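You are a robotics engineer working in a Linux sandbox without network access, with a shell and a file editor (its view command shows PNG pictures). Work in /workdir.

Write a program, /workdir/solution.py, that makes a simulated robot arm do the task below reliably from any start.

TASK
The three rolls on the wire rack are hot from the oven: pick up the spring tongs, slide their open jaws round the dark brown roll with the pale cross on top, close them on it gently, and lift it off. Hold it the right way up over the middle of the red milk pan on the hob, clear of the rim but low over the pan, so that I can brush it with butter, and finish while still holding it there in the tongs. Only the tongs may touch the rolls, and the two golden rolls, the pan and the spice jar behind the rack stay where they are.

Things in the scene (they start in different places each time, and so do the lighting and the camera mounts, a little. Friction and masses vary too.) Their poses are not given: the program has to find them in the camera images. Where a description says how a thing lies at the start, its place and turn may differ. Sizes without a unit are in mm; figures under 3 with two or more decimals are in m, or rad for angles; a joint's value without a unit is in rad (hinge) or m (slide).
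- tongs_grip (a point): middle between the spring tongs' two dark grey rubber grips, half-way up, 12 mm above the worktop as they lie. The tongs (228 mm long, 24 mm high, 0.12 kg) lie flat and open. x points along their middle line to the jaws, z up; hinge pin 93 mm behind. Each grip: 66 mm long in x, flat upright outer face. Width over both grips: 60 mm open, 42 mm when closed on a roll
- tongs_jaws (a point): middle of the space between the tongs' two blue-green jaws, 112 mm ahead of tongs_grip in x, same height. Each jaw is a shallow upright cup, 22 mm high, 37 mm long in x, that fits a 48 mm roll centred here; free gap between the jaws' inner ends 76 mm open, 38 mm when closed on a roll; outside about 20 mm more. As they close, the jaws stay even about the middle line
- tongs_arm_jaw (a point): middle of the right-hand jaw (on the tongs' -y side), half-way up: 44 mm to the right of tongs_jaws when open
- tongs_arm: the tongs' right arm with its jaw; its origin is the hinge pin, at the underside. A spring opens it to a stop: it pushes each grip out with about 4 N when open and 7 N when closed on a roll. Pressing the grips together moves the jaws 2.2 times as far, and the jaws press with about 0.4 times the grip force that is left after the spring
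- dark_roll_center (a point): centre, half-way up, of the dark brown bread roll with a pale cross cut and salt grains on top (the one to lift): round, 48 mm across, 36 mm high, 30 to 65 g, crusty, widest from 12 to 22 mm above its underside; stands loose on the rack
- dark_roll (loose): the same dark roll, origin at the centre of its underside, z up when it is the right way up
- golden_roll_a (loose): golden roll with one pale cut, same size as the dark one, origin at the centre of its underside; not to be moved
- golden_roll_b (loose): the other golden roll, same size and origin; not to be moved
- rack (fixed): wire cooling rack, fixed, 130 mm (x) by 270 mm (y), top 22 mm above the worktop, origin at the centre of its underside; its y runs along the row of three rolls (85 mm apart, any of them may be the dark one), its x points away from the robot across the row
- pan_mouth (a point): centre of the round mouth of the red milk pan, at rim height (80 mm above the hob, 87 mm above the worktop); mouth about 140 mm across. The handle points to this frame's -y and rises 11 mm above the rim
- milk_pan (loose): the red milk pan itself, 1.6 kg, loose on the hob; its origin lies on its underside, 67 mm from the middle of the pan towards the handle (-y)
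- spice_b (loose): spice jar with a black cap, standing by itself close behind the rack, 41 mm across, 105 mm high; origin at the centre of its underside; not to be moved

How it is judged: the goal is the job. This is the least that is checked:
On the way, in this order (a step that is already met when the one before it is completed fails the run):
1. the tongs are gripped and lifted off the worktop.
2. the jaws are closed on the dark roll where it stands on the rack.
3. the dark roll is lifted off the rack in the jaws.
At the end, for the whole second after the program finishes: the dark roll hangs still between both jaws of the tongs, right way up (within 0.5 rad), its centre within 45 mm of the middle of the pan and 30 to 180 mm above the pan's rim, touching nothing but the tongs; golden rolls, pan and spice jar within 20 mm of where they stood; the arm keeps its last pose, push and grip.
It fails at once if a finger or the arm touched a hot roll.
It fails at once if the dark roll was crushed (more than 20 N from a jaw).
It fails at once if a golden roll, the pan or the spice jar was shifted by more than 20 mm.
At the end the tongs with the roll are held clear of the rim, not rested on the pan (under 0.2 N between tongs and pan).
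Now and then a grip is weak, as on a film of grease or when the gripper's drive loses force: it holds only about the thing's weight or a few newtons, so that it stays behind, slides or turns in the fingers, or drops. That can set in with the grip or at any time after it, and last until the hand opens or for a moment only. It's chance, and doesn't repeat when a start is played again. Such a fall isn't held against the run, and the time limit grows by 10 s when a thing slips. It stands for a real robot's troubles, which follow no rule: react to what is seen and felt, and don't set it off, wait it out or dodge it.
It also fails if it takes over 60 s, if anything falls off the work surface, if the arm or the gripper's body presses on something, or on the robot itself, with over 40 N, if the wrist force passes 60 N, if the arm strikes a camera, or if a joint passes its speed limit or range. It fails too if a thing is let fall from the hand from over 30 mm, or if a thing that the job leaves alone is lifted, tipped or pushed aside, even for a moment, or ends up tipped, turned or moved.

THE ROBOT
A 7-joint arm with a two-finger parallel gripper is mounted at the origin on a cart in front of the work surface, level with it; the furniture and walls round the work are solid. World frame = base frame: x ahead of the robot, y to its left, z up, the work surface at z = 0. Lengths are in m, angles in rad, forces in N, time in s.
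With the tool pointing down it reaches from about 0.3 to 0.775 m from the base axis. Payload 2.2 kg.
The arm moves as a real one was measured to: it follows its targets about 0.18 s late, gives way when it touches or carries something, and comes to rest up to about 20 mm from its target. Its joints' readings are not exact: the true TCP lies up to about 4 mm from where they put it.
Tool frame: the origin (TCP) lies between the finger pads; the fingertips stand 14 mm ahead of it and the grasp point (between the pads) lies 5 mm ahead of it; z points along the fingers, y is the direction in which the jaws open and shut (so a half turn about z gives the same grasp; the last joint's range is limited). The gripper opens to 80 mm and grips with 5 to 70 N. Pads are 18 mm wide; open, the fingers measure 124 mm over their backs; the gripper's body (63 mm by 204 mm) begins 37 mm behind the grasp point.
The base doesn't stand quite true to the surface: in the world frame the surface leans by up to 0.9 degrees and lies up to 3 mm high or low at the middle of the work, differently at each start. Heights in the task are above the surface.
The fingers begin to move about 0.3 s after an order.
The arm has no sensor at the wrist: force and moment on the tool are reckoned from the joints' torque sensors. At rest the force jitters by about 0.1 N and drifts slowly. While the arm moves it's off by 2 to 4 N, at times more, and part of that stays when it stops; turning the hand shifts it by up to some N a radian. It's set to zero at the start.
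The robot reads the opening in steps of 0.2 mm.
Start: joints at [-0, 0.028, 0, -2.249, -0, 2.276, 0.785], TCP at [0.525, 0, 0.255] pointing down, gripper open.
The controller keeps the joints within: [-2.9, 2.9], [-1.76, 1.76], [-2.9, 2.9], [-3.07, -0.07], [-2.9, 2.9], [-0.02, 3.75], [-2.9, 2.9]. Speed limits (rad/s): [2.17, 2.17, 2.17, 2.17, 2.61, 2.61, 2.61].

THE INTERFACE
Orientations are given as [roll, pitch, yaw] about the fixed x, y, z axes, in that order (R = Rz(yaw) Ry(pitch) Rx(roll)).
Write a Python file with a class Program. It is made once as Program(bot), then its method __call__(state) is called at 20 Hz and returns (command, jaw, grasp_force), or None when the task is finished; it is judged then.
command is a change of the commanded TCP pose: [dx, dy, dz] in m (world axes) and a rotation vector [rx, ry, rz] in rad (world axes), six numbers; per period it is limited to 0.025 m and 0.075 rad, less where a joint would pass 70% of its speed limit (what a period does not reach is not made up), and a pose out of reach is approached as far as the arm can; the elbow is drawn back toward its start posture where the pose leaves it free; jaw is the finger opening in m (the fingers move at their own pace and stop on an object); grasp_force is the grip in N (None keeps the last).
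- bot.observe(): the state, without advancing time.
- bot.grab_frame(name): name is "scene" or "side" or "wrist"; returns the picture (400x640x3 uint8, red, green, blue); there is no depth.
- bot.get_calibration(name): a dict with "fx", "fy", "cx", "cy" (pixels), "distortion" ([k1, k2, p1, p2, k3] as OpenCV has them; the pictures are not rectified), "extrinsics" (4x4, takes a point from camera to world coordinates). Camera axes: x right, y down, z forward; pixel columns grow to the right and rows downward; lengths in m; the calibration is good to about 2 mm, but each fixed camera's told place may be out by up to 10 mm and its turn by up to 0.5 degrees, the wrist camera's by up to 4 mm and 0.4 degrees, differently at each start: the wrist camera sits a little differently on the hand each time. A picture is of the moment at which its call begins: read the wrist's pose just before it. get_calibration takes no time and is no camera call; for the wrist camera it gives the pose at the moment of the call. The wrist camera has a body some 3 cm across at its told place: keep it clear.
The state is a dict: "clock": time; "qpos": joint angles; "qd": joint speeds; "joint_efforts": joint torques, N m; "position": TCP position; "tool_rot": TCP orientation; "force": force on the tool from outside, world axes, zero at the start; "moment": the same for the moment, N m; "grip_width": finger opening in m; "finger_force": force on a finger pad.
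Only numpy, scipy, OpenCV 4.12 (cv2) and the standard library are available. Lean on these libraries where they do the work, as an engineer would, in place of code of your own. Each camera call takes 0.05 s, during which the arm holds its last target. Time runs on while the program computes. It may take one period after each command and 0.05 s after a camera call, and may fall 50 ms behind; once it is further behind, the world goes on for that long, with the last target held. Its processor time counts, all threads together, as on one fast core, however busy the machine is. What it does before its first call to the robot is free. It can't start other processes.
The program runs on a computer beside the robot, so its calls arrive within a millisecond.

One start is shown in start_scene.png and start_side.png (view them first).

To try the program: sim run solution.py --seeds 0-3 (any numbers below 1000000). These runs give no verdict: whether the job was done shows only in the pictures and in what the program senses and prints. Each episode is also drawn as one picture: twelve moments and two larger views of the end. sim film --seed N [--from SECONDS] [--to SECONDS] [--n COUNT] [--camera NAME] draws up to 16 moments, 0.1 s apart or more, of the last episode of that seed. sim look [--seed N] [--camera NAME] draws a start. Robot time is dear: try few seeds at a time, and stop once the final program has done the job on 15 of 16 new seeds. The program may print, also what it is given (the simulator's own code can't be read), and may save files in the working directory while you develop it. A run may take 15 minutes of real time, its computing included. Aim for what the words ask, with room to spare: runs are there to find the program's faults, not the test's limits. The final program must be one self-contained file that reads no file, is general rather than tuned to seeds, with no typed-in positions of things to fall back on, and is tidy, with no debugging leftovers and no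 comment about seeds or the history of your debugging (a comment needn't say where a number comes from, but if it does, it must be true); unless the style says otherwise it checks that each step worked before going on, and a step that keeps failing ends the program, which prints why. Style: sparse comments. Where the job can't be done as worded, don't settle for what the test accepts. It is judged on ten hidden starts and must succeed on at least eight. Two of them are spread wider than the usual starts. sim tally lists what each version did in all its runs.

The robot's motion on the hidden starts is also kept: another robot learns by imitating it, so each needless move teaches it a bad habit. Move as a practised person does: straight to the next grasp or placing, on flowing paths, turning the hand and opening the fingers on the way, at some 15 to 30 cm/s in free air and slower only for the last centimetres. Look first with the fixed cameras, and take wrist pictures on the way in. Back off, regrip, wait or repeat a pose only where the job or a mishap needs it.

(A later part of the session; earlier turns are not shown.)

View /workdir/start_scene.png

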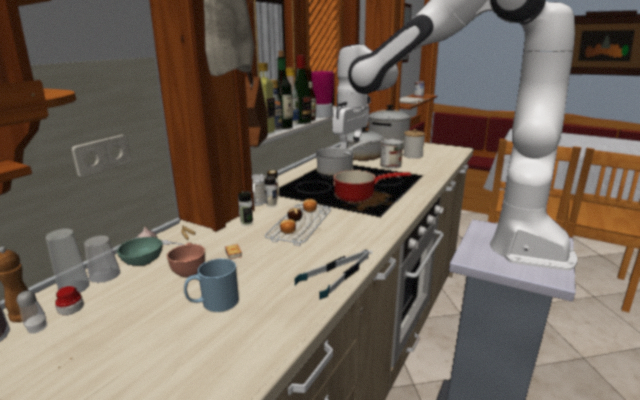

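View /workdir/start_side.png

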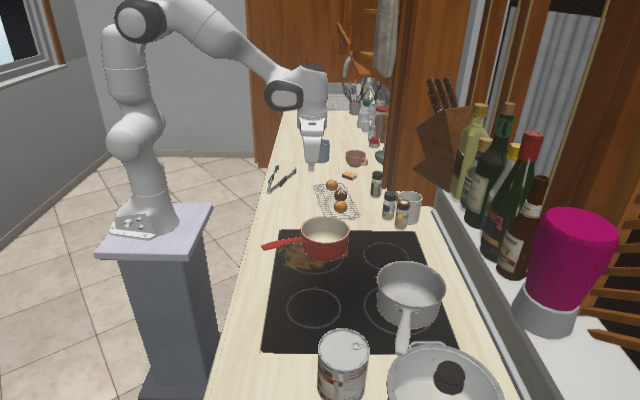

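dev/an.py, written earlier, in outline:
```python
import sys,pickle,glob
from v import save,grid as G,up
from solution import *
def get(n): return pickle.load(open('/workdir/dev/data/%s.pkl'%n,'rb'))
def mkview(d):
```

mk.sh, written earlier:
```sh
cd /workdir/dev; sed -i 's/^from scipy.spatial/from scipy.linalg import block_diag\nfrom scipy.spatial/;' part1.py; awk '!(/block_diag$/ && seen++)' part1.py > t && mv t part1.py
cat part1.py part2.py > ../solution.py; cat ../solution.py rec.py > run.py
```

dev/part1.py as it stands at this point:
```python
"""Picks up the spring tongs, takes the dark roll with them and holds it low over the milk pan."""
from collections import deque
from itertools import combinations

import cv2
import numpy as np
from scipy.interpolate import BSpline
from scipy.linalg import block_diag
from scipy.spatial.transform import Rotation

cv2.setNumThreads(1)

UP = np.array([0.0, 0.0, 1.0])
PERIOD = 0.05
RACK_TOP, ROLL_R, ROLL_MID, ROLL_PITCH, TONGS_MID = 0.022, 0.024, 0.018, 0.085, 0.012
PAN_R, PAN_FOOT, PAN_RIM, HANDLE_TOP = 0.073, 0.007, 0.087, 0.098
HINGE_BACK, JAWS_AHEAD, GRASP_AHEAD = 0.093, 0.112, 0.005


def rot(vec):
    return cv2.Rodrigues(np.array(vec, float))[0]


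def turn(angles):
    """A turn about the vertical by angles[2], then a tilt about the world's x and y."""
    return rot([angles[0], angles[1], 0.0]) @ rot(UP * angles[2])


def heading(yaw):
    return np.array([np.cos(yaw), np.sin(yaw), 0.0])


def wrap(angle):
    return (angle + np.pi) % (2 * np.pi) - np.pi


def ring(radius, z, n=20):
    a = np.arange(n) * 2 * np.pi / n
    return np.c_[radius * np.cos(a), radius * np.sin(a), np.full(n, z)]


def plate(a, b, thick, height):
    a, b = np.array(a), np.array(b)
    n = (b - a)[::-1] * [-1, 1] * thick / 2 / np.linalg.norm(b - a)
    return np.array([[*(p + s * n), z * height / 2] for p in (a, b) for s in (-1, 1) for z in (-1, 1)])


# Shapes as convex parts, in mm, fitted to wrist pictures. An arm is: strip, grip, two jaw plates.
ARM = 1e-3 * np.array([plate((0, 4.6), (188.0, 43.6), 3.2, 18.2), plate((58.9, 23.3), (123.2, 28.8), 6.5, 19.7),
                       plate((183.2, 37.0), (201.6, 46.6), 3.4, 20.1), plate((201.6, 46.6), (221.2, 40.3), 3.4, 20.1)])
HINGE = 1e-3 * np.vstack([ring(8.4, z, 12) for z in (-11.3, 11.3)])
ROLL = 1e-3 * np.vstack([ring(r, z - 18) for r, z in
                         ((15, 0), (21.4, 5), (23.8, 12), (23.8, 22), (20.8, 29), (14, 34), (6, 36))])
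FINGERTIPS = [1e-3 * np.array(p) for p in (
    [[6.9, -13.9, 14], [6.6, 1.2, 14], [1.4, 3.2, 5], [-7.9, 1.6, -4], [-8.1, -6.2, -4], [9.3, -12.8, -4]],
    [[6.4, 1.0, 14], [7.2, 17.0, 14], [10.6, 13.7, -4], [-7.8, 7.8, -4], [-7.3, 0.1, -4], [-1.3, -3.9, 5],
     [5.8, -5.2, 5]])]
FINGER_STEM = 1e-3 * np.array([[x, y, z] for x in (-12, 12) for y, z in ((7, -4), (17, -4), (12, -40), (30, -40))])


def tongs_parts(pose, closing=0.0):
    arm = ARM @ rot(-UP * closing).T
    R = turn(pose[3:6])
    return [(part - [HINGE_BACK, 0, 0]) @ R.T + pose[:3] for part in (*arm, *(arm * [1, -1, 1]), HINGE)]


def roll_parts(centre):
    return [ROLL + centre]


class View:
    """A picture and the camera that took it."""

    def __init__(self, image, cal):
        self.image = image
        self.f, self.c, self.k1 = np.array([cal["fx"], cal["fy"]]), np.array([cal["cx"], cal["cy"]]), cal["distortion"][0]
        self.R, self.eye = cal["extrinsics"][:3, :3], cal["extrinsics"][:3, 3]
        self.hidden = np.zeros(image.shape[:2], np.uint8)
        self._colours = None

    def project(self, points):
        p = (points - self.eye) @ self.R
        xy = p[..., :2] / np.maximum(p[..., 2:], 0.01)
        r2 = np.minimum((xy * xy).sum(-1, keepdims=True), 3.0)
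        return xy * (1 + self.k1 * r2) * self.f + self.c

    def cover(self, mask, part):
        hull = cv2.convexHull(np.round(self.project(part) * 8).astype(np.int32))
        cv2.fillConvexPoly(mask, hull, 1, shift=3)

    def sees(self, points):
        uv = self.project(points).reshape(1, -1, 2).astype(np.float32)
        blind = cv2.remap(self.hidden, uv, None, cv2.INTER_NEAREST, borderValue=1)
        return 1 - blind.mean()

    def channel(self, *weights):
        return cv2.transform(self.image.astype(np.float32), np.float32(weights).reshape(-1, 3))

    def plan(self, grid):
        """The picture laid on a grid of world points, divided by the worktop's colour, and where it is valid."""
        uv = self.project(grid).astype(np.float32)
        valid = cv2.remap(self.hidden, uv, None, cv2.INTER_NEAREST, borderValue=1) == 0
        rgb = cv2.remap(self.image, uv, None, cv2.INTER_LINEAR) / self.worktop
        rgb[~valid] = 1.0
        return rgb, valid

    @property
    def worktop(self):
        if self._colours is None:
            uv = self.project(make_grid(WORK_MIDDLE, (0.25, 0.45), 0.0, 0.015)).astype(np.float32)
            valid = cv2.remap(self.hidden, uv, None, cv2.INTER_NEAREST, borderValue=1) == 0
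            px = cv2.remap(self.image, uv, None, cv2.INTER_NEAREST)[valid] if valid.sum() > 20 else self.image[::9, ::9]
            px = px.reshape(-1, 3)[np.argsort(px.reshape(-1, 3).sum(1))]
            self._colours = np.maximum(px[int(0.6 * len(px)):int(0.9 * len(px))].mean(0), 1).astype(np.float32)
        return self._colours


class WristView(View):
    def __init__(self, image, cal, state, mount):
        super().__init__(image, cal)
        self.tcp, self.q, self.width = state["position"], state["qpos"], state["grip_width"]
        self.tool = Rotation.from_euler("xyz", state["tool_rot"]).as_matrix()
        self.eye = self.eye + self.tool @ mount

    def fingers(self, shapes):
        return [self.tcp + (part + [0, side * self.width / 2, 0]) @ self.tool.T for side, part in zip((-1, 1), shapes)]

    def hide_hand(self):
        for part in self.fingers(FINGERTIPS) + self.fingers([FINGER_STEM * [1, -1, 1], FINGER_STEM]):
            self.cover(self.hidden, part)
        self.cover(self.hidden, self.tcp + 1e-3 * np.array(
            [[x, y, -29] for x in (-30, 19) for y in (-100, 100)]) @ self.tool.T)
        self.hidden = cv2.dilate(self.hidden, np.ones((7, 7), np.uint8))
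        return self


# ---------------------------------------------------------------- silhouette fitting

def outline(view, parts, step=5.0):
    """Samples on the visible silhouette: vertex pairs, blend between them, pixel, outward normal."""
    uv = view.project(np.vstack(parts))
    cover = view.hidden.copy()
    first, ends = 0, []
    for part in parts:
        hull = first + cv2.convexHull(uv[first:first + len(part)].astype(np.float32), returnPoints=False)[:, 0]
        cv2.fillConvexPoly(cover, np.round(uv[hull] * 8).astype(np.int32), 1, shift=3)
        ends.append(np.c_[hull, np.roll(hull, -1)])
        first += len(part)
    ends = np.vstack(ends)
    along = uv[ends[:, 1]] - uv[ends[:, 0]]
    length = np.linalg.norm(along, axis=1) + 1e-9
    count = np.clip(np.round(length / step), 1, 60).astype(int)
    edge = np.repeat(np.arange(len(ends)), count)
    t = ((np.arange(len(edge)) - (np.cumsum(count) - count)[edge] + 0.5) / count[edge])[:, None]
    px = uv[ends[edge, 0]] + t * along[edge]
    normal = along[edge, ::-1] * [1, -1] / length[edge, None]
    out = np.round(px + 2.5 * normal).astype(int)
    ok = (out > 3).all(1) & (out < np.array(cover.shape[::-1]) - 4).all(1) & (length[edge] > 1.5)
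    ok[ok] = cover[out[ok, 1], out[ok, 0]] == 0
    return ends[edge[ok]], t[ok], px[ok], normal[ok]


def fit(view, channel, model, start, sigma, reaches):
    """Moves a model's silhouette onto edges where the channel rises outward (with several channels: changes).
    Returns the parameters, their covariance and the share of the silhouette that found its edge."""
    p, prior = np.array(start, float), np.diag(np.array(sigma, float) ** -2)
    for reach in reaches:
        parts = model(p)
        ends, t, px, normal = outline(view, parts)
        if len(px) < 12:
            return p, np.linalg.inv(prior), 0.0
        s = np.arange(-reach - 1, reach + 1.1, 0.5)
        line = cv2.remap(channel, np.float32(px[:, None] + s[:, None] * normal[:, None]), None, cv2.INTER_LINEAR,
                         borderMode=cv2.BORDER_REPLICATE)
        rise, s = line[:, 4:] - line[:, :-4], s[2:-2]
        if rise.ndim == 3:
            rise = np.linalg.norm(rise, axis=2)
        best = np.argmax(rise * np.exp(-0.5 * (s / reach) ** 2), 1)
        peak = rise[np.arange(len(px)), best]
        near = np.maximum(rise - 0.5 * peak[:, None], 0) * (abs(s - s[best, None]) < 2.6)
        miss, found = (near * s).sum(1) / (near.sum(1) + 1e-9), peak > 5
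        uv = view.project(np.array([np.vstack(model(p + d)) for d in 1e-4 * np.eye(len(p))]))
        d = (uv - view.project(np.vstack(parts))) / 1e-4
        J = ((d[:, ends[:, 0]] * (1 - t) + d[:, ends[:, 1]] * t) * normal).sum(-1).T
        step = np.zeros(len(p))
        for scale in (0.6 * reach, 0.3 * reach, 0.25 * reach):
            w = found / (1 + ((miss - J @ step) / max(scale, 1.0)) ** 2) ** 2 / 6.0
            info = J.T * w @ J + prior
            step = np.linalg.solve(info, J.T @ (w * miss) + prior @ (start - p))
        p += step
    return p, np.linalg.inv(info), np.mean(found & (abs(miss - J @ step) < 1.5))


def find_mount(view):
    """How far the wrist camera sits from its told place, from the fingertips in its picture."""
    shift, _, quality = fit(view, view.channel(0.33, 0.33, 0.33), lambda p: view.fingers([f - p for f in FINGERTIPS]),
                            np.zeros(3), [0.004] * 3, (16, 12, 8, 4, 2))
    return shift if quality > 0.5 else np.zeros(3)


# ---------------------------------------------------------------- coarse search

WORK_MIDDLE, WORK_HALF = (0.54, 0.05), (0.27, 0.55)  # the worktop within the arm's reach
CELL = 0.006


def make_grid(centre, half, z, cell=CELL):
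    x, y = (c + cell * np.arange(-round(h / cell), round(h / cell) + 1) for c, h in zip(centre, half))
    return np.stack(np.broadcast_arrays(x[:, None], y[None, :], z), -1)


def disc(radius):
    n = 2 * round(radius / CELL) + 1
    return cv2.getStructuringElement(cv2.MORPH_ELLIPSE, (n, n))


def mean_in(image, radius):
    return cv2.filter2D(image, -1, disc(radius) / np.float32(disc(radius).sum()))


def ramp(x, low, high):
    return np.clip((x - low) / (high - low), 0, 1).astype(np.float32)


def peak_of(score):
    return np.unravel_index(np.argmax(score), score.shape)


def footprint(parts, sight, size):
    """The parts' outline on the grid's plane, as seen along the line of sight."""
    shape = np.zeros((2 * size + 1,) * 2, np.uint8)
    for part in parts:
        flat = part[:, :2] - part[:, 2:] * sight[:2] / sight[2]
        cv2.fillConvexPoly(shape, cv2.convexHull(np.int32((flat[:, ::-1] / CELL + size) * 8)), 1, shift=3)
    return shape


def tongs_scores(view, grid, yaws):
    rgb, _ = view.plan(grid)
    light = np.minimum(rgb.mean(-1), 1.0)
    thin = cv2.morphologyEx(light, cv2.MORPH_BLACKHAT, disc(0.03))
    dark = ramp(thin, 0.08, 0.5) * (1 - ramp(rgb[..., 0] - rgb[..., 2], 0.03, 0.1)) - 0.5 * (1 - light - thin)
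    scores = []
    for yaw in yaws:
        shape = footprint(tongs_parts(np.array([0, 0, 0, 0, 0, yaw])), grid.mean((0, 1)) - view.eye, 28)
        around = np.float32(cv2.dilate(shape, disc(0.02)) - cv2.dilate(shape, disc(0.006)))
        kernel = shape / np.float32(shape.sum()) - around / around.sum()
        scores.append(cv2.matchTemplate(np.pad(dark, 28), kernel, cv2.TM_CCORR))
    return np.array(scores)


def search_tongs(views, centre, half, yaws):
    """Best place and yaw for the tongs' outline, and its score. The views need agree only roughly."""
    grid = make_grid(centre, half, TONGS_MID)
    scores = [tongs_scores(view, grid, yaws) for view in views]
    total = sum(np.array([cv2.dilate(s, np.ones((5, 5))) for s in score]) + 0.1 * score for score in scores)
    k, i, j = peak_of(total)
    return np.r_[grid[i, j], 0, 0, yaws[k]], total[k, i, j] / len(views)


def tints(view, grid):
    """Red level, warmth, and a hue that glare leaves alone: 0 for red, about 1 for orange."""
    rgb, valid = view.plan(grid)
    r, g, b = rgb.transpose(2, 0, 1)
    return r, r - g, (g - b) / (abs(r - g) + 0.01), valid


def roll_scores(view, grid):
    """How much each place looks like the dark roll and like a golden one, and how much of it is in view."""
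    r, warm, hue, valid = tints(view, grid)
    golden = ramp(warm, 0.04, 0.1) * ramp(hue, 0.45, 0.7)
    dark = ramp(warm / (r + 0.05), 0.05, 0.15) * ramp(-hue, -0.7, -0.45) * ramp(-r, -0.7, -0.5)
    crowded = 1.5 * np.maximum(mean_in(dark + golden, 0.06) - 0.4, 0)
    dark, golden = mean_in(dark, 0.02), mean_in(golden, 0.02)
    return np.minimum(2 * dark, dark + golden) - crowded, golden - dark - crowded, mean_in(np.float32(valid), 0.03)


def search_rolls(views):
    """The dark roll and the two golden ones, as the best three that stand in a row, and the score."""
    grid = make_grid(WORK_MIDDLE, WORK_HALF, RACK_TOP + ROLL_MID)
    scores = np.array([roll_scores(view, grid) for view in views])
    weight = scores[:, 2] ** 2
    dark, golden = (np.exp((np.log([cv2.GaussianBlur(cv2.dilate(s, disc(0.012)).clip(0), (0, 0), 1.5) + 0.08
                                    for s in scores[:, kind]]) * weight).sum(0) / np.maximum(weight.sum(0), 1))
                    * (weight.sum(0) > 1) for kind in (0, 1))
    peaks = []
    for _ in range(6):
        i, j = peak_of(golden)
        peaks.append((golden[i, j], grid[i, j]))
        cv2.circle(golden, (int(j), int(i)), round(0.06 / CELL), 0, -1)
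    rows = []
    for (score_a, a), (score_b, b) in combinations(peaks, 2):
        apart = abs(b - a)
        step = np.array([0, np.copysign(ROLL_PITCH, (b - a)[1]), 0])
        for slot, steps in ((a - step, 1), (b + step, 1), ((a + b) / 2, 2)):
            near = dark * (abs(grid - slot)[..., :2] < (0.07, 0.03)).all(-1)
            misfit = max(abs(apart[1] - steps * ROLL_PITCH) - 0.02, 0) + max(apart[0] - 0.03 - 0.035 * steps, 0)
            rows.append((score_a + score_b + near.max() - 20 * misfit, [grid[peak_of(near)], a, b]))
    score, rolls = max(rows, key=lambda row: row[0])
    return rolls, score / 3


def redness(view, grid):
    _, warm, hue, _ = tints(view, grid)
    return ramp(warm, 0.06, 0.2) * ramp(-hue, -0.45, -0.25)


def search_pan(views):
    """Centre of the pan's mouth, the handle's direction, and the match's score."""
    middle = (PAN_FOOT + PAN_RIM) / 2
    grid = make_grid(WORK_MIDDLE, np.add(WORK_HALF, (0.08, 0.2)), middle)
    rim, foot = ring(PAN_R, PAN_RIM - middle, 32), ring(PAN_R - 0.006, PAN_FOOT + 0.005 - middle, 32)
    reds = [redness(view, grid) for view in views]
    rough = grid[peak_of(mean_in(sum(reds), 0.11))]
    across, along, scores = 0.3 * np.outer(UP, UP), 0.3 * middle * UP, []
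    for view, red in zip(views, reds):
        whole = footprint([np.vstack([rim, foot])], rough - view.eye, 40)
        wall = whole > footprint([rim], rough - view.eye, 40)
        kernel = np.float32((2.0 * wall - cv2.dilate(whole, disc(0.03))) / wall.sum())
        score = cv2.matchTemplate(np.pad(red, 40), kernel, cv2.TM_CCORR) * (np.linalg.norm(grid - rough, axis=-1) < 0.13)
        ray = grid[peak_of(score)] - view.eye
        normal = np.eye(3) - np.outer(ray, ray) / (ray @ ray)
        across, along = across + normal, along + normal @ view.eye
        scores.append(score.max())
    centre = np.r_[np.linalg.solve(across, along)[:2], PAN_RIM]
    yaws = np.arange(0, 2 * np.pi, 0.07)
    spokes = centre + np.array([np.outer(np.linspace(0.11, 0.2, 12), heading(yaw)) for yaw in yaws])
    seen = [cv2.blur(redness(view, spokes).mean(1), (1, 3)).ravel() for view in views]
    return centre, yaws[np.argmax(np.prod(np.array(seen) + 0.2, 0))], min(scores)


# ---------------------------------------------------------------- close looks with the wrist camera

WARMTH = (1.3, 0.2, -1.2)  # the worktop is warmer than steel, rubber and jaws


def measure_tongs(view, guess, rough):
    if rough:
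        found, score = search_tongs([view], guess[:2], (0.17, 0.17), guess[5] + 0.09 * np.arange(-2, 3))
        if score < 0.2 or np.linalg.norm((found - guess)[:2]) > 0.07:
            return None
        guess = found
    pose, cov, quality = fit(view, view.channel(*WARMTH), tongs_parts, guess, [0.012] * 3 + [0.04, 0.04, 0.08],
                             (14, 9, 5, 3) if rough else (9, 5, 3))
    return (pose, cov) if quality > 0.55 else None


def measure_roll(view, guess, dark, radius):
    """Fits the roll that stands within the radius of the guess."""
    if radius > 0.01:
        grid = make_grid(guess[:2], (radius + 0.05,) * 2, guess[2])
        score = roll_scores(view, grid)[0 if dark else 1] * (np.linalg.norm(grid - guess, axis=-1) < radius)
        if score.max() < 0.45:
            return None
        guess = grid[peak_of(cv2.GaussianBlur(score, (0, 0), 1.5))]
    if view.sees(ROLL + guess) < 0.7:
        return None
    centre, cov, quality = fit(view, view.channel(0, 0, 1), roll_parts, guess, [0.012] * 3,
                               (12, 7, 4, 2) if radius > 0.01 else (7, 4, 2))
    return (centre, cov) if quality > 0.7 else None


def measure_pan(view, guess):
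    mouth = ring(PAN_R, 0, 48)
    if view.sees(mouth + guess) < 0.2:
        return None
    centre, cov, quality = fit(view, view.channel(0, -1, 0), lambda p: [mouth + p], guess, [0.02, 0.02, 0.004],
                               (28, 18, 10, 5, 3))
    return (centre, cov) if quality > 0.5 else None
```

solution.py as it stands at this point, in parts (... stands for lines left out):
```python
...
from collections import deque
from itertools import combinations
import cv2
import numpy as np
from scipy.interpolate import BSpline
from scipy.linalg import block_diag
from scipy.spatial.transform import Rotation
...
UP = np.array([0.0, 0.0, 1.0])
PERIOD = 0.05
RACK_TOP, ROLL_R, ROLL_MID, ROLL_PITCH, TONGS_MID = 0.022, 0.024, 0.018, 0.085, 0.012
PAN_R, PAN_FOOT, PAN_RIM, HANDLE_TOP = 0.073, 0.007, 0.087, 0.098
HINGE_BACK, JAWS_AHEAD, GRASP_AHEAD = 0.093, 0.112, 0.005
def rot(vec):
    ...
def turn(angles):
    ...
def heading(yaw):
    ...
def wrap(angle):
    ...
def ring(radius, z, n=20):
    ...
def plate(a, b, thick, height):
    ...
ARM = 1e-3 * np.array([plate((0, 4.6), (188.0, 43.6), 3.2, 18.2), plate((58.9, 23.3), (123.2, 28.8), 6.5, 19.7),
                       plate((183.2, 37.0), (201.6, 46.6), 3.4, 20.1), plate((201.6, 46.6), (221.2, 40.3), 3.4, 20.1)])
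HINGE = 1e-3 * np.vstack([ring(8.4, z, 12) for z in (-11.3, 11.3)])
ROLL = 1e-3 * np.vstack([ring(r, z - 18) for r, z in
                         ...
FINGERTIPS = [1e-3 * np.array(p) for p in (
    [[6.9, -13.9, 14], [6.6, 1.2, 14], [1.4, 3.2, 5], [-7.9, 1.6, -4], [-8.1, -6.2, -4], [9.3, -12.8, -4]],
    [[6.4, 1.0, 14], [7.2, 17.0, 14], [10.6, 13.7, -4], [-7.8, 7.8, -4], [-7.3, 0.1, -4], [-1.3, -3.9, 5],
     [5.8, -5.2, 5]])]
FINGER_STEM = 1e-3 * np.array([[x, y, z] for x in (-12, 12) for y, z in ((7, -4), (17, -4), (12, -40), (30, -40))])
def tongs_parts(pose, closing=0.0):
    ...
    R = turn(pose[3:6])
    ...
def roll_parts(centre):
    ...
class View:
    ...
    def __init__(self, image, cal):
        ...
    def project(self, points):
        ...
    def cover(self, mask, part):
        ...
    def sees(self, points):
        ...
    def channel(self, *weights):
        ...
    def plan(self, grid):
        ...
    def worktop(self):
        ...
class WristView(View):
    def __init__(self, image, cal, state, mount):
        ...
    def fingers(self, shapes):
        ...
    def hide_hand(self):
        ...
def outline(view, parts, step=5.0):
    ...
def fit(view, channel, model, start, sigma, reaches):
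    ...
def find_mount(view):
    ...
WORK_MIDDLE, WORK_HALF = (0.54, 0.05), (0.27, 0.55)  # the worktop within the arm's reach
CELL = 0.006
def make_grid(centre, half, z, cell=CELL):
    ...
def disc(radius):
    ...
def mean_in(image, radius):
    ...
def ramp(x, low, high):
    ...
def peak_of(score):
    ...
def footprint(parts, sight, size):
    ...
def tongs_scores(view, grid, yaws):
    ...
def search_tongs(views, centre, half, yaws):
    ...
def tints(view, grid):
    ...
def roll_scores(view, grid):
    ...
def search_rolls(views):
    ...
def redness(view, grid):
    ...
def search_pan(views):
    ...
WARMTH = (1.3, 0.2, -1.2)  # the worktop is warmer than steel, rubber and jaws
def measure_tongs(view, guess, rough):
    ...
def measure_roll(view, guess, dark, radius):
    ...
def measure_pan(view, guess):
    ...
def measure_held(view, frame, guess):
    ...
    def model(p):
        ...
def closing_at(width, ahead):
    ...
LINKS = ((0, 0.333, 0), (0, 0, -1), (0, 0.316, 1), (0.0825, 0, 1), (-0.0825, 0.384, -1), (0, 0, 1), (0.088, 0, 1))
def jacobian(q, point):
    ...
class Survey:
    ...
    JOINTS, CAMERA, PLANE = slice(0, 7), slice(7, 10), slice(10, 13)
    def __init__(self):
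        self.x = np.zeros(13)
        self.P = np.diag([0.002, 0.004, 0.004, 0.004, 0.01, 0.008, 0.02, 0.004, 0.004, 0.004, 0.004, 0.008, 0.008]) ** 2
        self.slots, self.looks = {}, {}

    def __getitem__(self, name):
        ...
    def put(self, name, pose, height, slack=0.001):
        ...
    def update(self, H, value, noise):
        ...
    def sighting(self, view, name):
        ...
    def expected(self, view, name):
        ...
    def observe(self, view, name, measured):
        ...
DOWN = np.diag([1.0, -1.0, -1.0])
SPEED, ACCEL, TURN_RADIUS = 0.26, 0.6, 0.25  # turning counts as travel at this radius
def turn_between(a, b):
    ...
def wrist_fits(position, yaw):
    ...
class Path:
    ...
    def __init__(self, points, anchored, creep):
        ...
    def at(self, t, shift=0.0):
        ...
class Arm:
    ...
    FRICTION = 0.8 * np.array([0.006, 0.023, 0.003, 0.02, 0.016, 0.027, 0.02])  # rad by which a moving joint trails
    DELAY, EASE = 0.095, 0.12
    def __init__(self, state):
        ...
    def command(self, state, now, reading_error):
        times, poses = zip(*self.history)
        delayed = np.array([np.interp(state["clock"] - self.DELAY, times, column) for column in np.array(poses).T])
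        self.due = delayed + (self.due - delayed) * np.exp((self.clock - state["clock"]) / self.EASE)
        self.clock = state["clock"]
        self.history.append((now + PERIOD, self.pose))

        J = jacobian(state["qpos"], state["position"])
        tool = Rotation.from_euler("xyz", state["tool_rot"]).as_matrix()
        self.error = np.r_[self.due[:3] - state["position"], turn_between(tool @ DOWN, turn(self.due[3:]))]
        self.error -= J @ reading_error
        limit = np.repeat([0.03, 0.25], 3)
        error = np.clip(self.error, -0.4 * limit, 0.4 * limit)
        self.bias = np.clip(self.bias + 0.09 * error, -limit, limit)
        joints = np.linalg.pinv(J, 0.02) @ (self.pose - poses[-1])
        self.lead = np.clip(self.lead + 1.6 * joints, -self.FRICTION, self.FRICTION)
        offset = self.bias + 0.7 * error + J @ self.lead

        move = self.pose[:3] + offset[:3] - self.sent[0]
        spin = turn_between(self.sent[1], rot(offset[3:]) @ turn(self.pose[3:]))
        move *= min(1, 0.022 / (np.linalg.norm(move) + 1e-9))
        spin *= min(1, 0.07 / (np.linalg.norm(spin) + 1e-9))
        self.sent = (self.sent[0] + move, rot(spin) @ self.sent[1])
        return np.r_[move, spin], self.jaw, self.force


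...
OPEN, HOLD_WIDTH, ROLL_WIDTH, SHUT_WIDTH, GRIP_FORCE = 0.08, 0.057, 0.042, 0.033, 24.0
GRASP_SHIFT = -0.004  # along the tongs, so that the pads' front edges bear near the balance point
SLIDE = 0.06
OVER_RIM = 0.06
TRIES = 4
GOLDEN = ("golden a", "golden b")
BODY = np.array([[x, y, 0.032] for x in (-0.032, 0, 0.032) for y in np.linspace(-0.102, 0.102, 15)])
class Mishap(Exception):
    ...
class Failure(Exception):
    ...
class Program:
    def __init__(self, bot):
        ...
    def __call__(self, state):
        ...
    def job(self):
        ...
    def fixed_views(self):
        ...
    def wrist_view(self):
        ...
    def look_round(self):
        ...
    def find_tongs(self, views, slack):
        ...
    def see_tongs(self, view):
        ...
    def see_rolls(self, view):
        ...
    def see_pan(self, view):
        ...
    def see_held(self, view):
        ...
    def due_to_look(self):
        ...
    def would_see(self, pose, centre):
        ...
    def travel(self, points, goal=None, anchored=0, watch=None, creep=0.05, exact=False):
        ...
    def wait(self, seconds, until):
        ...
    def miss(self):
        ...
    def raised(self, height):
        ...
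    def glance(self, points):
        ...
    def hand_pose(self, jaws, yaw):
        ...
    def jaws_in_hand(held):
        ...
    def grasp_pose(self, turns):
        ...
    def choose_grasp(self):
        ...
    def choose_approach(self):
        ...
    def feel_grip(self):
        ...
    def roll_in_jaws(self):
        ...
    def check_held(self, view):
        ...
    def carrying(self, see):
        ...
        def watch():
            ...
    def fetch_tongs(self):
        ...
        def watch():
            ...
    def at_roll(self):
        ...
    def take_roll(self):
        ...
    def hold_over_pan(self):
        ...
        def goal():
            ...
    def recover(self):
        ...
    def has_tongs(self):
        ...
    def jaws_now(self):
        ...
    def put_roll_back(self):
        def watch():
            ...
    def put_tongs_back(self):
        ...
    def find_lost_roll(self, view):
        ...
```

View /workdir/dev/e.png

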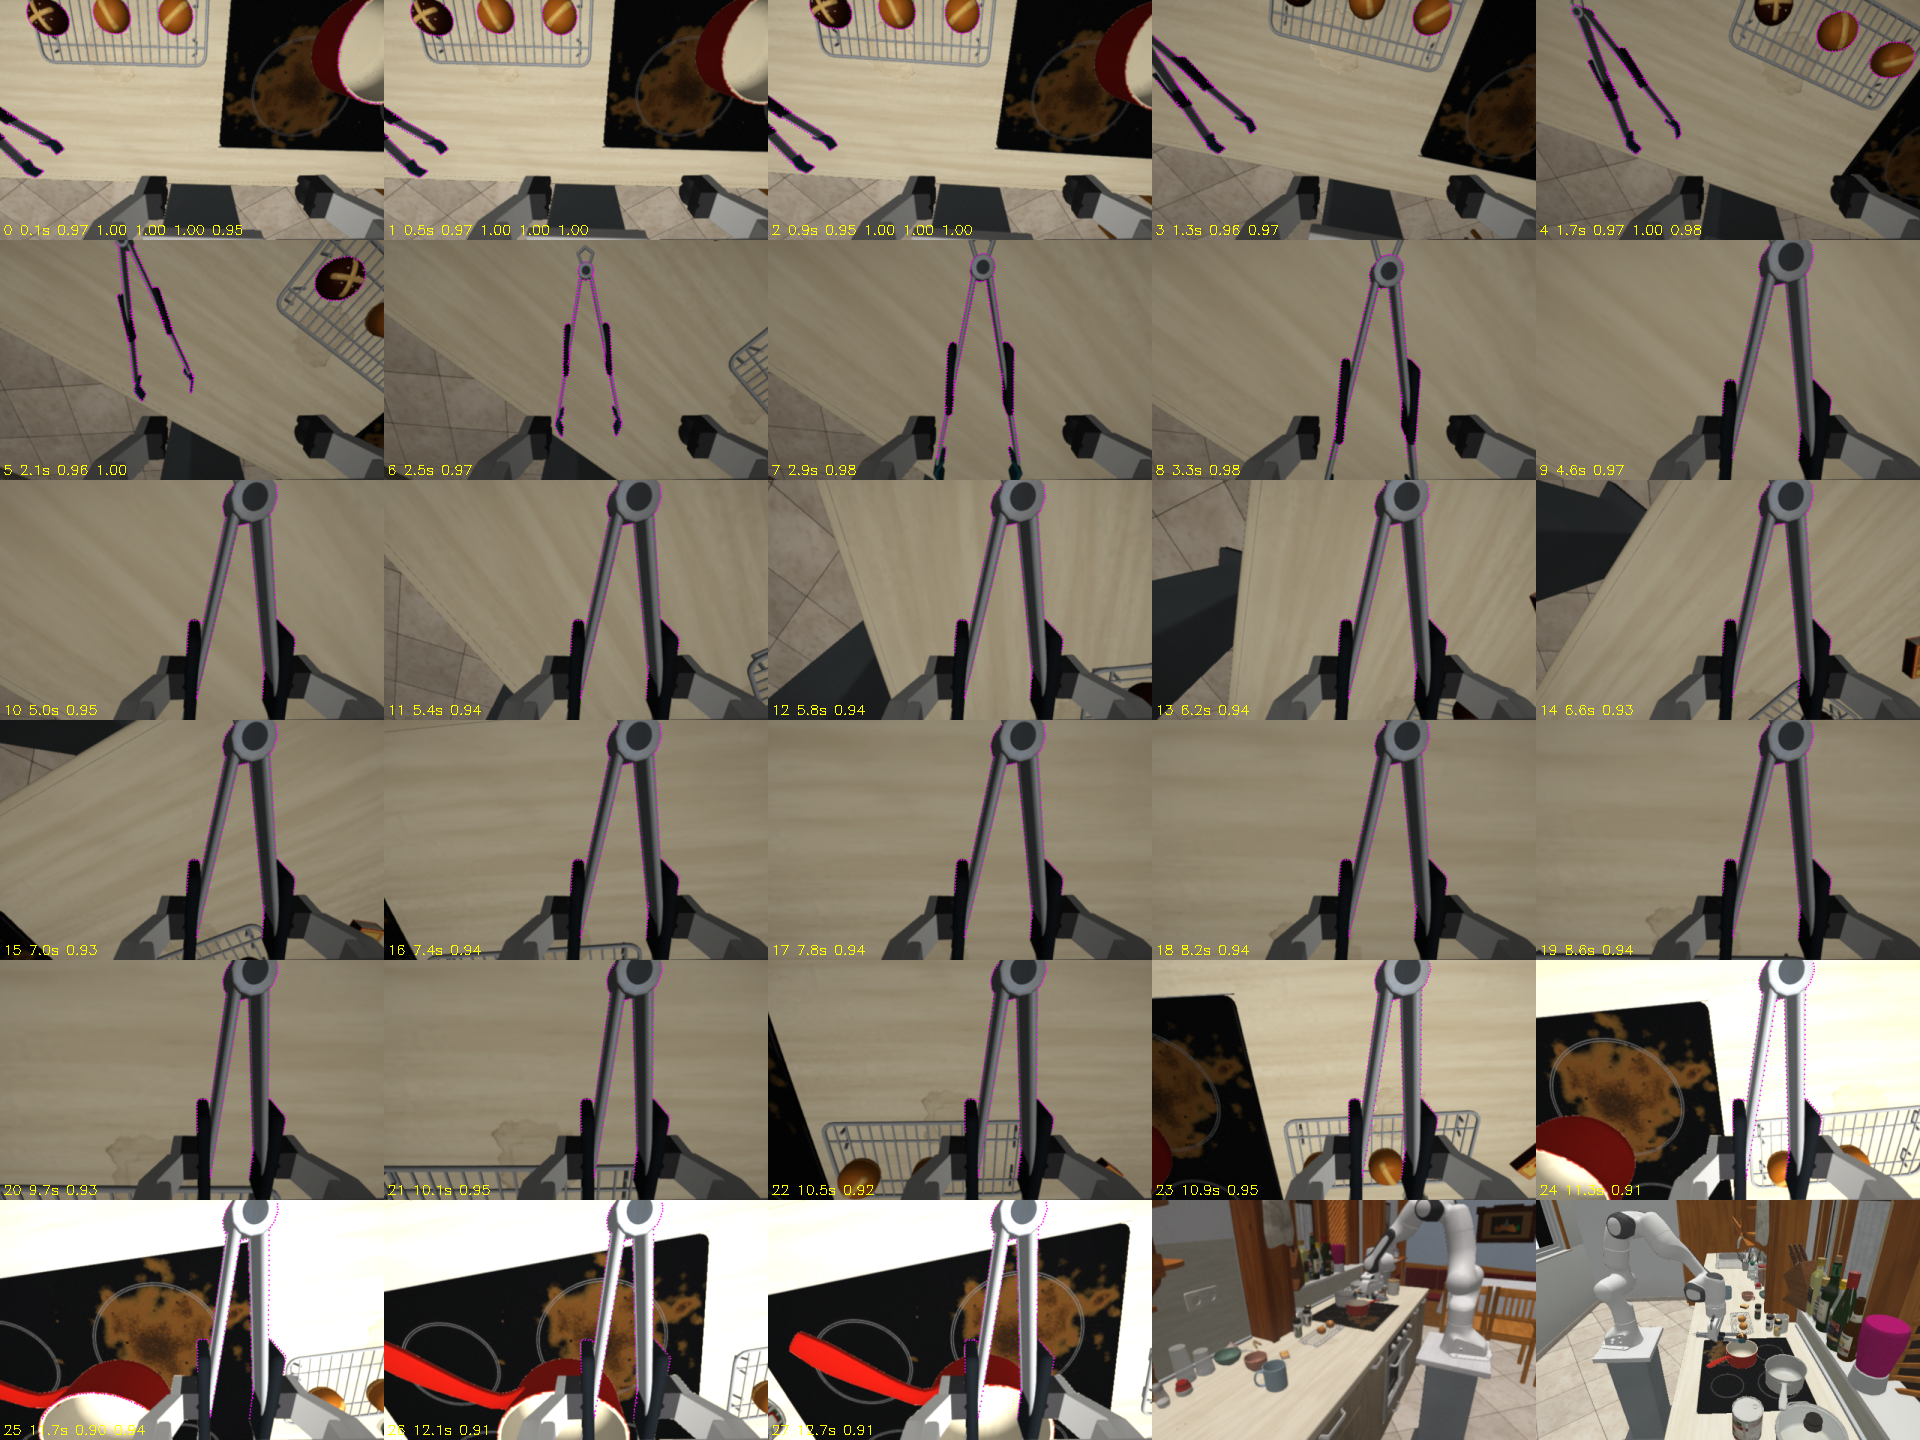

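```bash
cd /workdir/dev; cat > cal.py <<'E'
from an import *
runs=sys.argv[1:]
# globals: dq(7) camrot(3) camtrans(3) scale tongs, roll, pan
NG=16;rows=[];N=NG;pri=[.002,.01,.01,.01,.03,.03,.05,.01,.01,.01,.002,.002,.002,.03,.03,.03];meta=[];base=[]
for r in runs:
    d=get(r);b=N;N+=16;base.append(b);pri+=[.001,.002,.002,.002,.003,.003,.004,.003,.003,.003,.0004,.0004,.0006,.003,.008,.008];sl={}
    for k,p in d['world'].items():
        sl[k]=N;N+=len(p);pri+=[100]*len(p)
        h={'tongs':.012,'pan':.087}.get(k,.04)
        rows.append(({sl[k]+2:1,b+13:-1,b+14:-(p[0]-.54),b+15:-(p[1]-.05)},h,.0005 if k!='pan' else .003));meta.append(None)
        if k=='tongs':rows+=[({sl[k]+3:1,b+15:-1},0,.002),({sl[k]+4:1,b+14:1},0,.002)];meta+=[None,None]
    for n,k,m,e,x in d['obs']:
        if m is None:continue
        v=mkview(d['views'][n]);p,cov=m;ray=p[:3]-v.eye;K=len(p)
        G=np.zeros((6,13));G[:,:7]=-jacobian(v.q,p[:3]);G[:,7:10]=-np.c_[np.cross(v.tool.T,p[:3]-v.tcp),v.tool.T].T;G[:3,10:]=-v.tool
        H=np.zeros((K,400));H[:,:13]=G[:K];H[:,b:b+13]=G[:K];H[:3,13+{'tongs':0,'pan':2}.get(k,1)]=ray;H[:,sl[k]:sl[k]+K]=np.eye(K)
        C=cov+np.diag([.0004]*3+[.006,.006,.002])[:K,:K]**2;C[:3,:3]+=np.outer(ray,ray)*.004**2
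        rows.append((H,p,C));meta.append((r,n,k,np.linalg.norm(ray)))
A=np.diag(np.array(pri)**-2.);B=np.zeros(N);R=[]
for H,y,C in rows:
    if isinstance(H,dict):h=np.zeros((1,N));h[0,list(H)]=list(H.values());H,y,C=h,np.array([y]),np.array([[C*C]])
    H=H[:,:N];W=np.linalg.inv(C);A+=H.T@W@H;B+=H.T@W@y;R.append((H,y))
x=np.linalg.solve(A,B);print(x[:NG]*1e3);print(np.sqrt(np.diag(np.linalg.inv(A)))[:NG]*1e3)
for b in base:print(x[b:b+16]*1e3)
res={}
for (H,y),m in zip(R,meta):
    if m:res.setdefault(m[2][:4],[]).append((y-H@x)*1e3)
for k,v in res.items():print(k,len(v),np.mean(v,0),np.std(v,0))
E
python3 cal.py r26753382 r27108702 r27105234 r27113118 r27106029
```

```text
[  0.2  -1.7   3.6  -2.   21.1  -6.9 -42.3   1.9   5.5  -1.7  -0.6  -0.8  -1.7   0.9   1.9  -5.1]
[ 2.   3.7  4.4  4.6  2.6  3.4 10.4  2.3  2.5  9.8  0.7  0.6  1.5  3.2  3.4  5.6]
[  0.   -0.9   0.6  -0.1  -2.    0.3  -2.6   3.3   1.2  -1.4   0.    0.   -0.1  -4.   -0.1 -10.5]
[-0.   0.4 -0.1  0.4 -0.7  1.   1.5 -1.8  0.5  0.8  0.2 -0.   0.1  2.4 -1.1 11.5]
[  0.   -0.1   0.1  -0.    0.2  -0.6   1.4  -0.2   0.6   0.8  -0.1  -0.    0.    0.6 -12.1   0.2]
[-0.   0.1  0.1 -0.2  1.2 -1.3  0.4  1.6 -1.   0.2 -0.1 -0.  -0.  -1.2 -1.6 10.3]
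[ 0.   0.4 -0.5 -0.2  1.4  0.4 -1.  -2.7 -0.9 -0.5 -0.   0.  -0.1 -2.7  6.7  2.7]
tong 33 [-0.1  0.2 -0.3  0.9  1.2 -0.8] [0.4 0.9 0.8 4.6 6.7 2.9]
dark 21 [ 0.1 -0.1 -0.2] [0.4 0.7 1.2]
gold 48 [ 0.1 -0.3  0.1] [0.4 0.7 1.2]
pan 11 [ 0.  -0.6 -0.8] [0.4 0.8 1.3]
```

```bash
cd /workdir/dev; sed -i 's/.01,.01,.01,.002,.002,.002,.03,.03,.03\]/.01,.01,.003,.002,.002,.0002,.03,.03,.03]/' cal.py; python3 cal.py r26753382 r27108702 r27105234 r27113118 r27106029
cat > trk.py <<'E'
from an import *
for r in sys.argv[1:]:
    d=get(r);L=d['log'];t=np.array([l[0]['clock'] for l in L]);e=np.array([l[2] for l in L]);j=np.array([l[4] for l in L]);P=np.array([l[0]['position'] for l in L]);w=np.array([l[0]['grip_width'] for l in L])
    c=np.array([l[5][0] for l in L[:-1]]);V=np.diff(P,axis=0)/np.diff(t)[:,None]
    i1=np.argmax(w<.066);i2=np.argmax(w<.047)
    print(r,'T %.1f'%t[-1],'rms',np.sqrt((e[:,:3]**2).mean(0))*1e3,'max',abs(e[:,:3]).max()*1e3,'grasp',e[i1,:3]*1e3,'roll',e[i2,:3]*1e3,'end',e[-1,:3]*1e3,'t %.1f %.1f'%(t[i1],t[i2]),'vmax %.2f'%np.linalg.norm(V,axis=1).max(),'acc %.2f'%np.sqrt((np.diff(V,axis=0)**2).sum(1).mean()/.0025),'cmdjit %.1f'%(1e3*np.sqrt((np.diff(c[:,:3],axis=0)**2).sum(1).mean())))
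E
python3 trk.py r27108702 r27105234 r27113118 r27106029
```

```text
[  0.2  -3.7   2.8  -2.1  21.5  -7.3 -44.    1.8   5.6  -0.2  -0.6  -0.8  -0.    1.    2.   -5.8]
[2.  3.2 4.3 4.6 2.6 3.4 4.6 2.3 2.5 3.  0.7 0.6 0.2 3.2 3.4 5.6]
[  0.   -0.9   0.6  -0.1  -2.    0.4  -2.4   3.2   1.1  -1.4   0.    0.   -0.1  -4.5   1.1 -10.6]
[-0.   0.4 -0.2  0.4 -0.6  0.9  1.4 -1.8  0.6  0.8  0.2 -0.   0.1  1.8 -0.1 11.6]
[  0.   -0.2   0.1  -0.    0.3  -0.6   1.3  -0.2   0.7   0.7  -0.1  -0.    0.    0.  -10.9   0.5]
[ 0.   0.1  0.1 -0.2  1.1 -1.3  0.4  1.6 -1.   0.2 -0.1 -0.  -0.1 -1.7 -0.7 10.6]
[ 0.   0.4 -0.5 -0.2  1.3  0.6 -0.9 -2.7 -0.9 -0.5 -0.   0.  -0.1 -3.2  8.   2.8]
tong 33 [-0.1  0.2 -0.3  1.1  0.9 -0.8] [0.4 0.9 0.8 4.7 6.8 2.9]
dark 21 [ 0.1 -0.1 -0.2] [0.4 0.7 1.2]
gold 48 [ 0.1 -0.3  0.1] [0.4 0.7 1.2]
pan 11 [ 0.  -0.6 -0.9] [0.5 0.9 1.4]
r27108702 T 12.7 rms [3.  2.6 3.5] max 11.312393073451362 grasp [-0.9 -0.6 -0.2] roll [0.  1.7 2.1] end [1.  1.2 2.6] t 4.5 9.6 vmax 0.30 acc 0.53 cmdjit 2.9
r27105234 T 11.6 rms [3.3 2.5 3.8] max 12.07129170662121 grasp [-1.5 -0.8 -0.6] roll [ 0.5 -0.2  1.2] end [-0.9 -0.9  3.7] t 4.1 7.9 vmax 0.30 acc 0.56 cmdjit 3.0
r27113118 T 12.4 rms [3.3 2.8 4.2] max 14.559066754563451 grasp [-1.9 -2.1 -2. ] roll [0.1 0.1 1.7] end [-2.3 -1.1  1.9] t 4.5 8.6 vmax 0.31 acc 0.53 cmdjit 3.0
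r27106029 T 13.2 rms [3.2 2.2 3.7] max 12.519217812881486 grasp [-2.8 -0.8 -1.1] roll [-0.6  0.3  1.5] end [-0.9 -1.5  1.7] t 5.0 9.9 vmax 0.29 acc 0.46 cmdjit 2.3
```

```bash
cd /workdir/dev; python3 - <<'E'
s=open('part2.py').read()
s=s.replace('''        self.x = np.zeros(13)
        self.P = np.diag([0.002, 0.004, 0.004, 0.004, 0.01, 0.008, 0.02, 0.004, 0.004, 0.004, 0.004, 0.008, 0.008]) ** 2
''','''        self.x = 1e-3 * np.array([0, -3, 2, -2, 21, -7, -43, 2, 5, 0, 0, 0, 0])  # this arm's usual errors
        self.P = np.diag(1e-3 * np.array([2, 3, 3, 3, 6, 5, 12, 4, 4, 4, 4, 9, 9])) ** 2
''')
s=s.replace('0.7 * error','0.45 * error').replace('0.09 * error','0.08 * error')
open('part2.py','w').write(s)
s=open('part1.py').read()
a=s.index('FINGERTIPS = ');b=s.index('FINGER_STEM')
s=s[:a]+'''FINGERTIPS = [1e-3 * np.array(p) for p in (
    [[6.5, -14.9, 14], [6.2, 0.2, 14], [1.0, 2.2, 5], [-8.3, 0.6, -4], [-8.5, -7.2, -4], [8.9, -13.8, -4]],
    [[6.0, 0.0, 14], [6.8, 16.0, 14], [10.2, 12.7, -4], [-8.2, 6.8, -4], [-7.7, -0.9, -4], [-1.7, -4.9, 5],
     [5.4, -6.2, 5]])]
'''+s[b:]
open('part1.py','w').write(s)
E
sh mk.sh; cat > go.sh <<'E'
cd /workdir; sim run ${2:-dev/run.py} --seeds $1 > dev/out.txt; grep -v -e printed -e drawn dev/out.txt | sed 's/(forces.*limit)//'; cd dev; python3 trk.py $(grep -o '\br[0-9]\{6,\}' out.txt)
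E
sh go.sh 4-10
```

```text
seed 4: ran (12.9 s, 0.15 s of it while the program computed)
  peaks : {'wrist_N': 2.93, 'joint_speed': 0.55}
    Holding the dark roll over the pan.
    r27219703 flip 3 {'tongs': 9, 'dark': 1, 'golden a': 3, 'golden b': 2, 'pan': 1} err [ -0.3  -3.    1.3  -1.6  21.5  -5.5 -41.2   1.5   5.2   0.2   1.9  -7.5   2.2]
seed 5: ran (13.37 s, 0.17 s of it while the program computed)
  peaks : {'wrist_N': 2.77, 'joint_speed': 0.38}
    Holding the dark roll over the pan.
    r27217485 flip 0 {'tongs': 3, 'dark': 2, 'golden a': 2, 'golden b': 3, 'pan': 4} err [ -0.2  -3.    1.3  -2.3  21.5  -7.8 -45.    2.2   4.9  -0.2  -0.8  -1.8   8.4]
seed 6: ran (14.78 s, 0.13 s of it while the program computed)
  peaks : {'wrist_N': 2.92, 'joint_speed': 0.41}
    Holding the dark roll over the pan.
    r27218874 flip 0 {'tongs': 9, 'dark': 4, 'golden a': 4, 'golden b': 2, 'pan': 0} err [ -0.2  -3.1   1.6  -0.9  21.9  -4.5 -44.1   1.8   6.5  -0.1   2.1  -7.4   5.5]
seed 7: ran (13.37 s, 0.23 s of it while the program computed)
  peaks : {'wrist_N': 2.83, 'joint_speed': 0.37}
    Holding the dark roll over the pan.
    r27219094 flip 0 {'tongs': 4, 'dark': 3, 'golden a': 5, 'golden b': 4, 'pan': 3} err [ -0.   -1.8   1.7  -2.4  22.6  -4.9 -40.1   2.7   3.9   0.3   0.6   1.6   8. ]
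seed 8: ran (15.67 s, 0.32 s of it while the program computed)
  peaks : {'wrist_N': 2.91, 'joint_speed': 0.48}
    Holding the dark roll over the pan.
    r27270681 flip 0 {'tongs': 10, 'dark': 6, 'golden a': 5, 'golden b': 6, 'pan': 2} err [ -0.3  -3.8   1.2  -1.5  21.6  -7.7 -42.5   3.5   4.1   0.1  -1.   -6.9  -3.5]
seed 9: ran (14.33 s, 0.23 s of it while the program computed)
  peaks : {'wrist_N': 2.9, 'joint_speed': 0.35}
    Holding the dark roll over the pan.
    r27273113 flip 0 {'tongs': 3, 'dark': 2, 'golden a': 6, 'golden b': 3, 'pan': 3} err [ -0.   -3.5   2.1  -2.2  23.1  -9.4 -43.4   1.2   2.9  -0.   -2.1  -7.1  -1.6]
seed 10: ran (12.21 s, 0.31 s of it while the program computed)
  peaks : {'wrist_N': 2.74, 'joint_speed': 0.53}
    Holding the dark roll over the pan.
    r27263355 flip 0 {'tongs': 9, 'dark': 4, 'golden a': 1, 'golden b': 1, 'pan': 2} err [ -0.1  -3.    1.5  -1.4  21.3  -5.1 -41.5   1.1   2.5   0.2   2.   -8.4   4.7]
7 run
r27219703 T 11.4 rms [3.6 3.1 3.4] max 11.368038503776946 grasp [-1.4  0.2 -0.4] roll [0.1 0.6 1.8] end [ 3.4 -0.5  2. ] t 4.2 8.3 vmax 0.29 acc 0.52 cmdjit 2.8
r27217485 T 11.9 rms [3.4 2.5 3.9] max 12.769115675287479 grasp [-1.7 -0.4 -0.6] roll [ 0.7 -1.   1.5] end [-1.1  0.3  1.1] t 3.9 7.8 vmax 0.31 acc 0.51 cmdjit 2.6
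r27218874 T 13.3 rms [4.  3.  3.6] max 12.71627378625756 grasp [-2.3 -1.6 -0.5] roll [ 0.4 -1.2  1.8] end [-1.1 -1.5  2.6] t 4.7 9.1 vmax 0.30 acc 0.43 cmdjit 2.1
r27219094 T 11.9 rms [4.2 3.3 2.8] max 11.472554196251508 grasp [-1.4 -0.5 -0.1] roll [ 1.1 -2.7  1.3] end [-1.1 -1.8  2.1] t 4.1 8.0 vmax 0.34 acc 0.52 cmdjit 2.8
r27270681 T 14.2 rms [3.8 2.5 3.8] max 11.508356928599284 grasp [-2.6 -1.2 -0.8] roll [-0.1 -0.4  2.2] end [ 0.8 -2.   1.9] t 5.3 10.2 vmax 0.30 acc 0.39 cmdjit 2.1
r27273113 T 12.9 rms [3.5 2.8 3.4] max 13.643588236628956 grasp [-0.7 -1.   0.7] roll [ 0.2 -0.4  2.3] end [ 0.7 -0.5 -0.1] t 4.8 9.4 vmax 0.28 acc 0.48 cmdjit 2.5
r27263355 T 10.8 rms [3.6 3.4 4.3] max 13.690127125103109 grasp [-1.3  0.3 -0.5] roll [-0.2  0.9  1.4] end [ 2.9 -0.1 -0.8] t 4.3 7.6 vmax 0.30 acc 0.61 cmdjit 3.0
```

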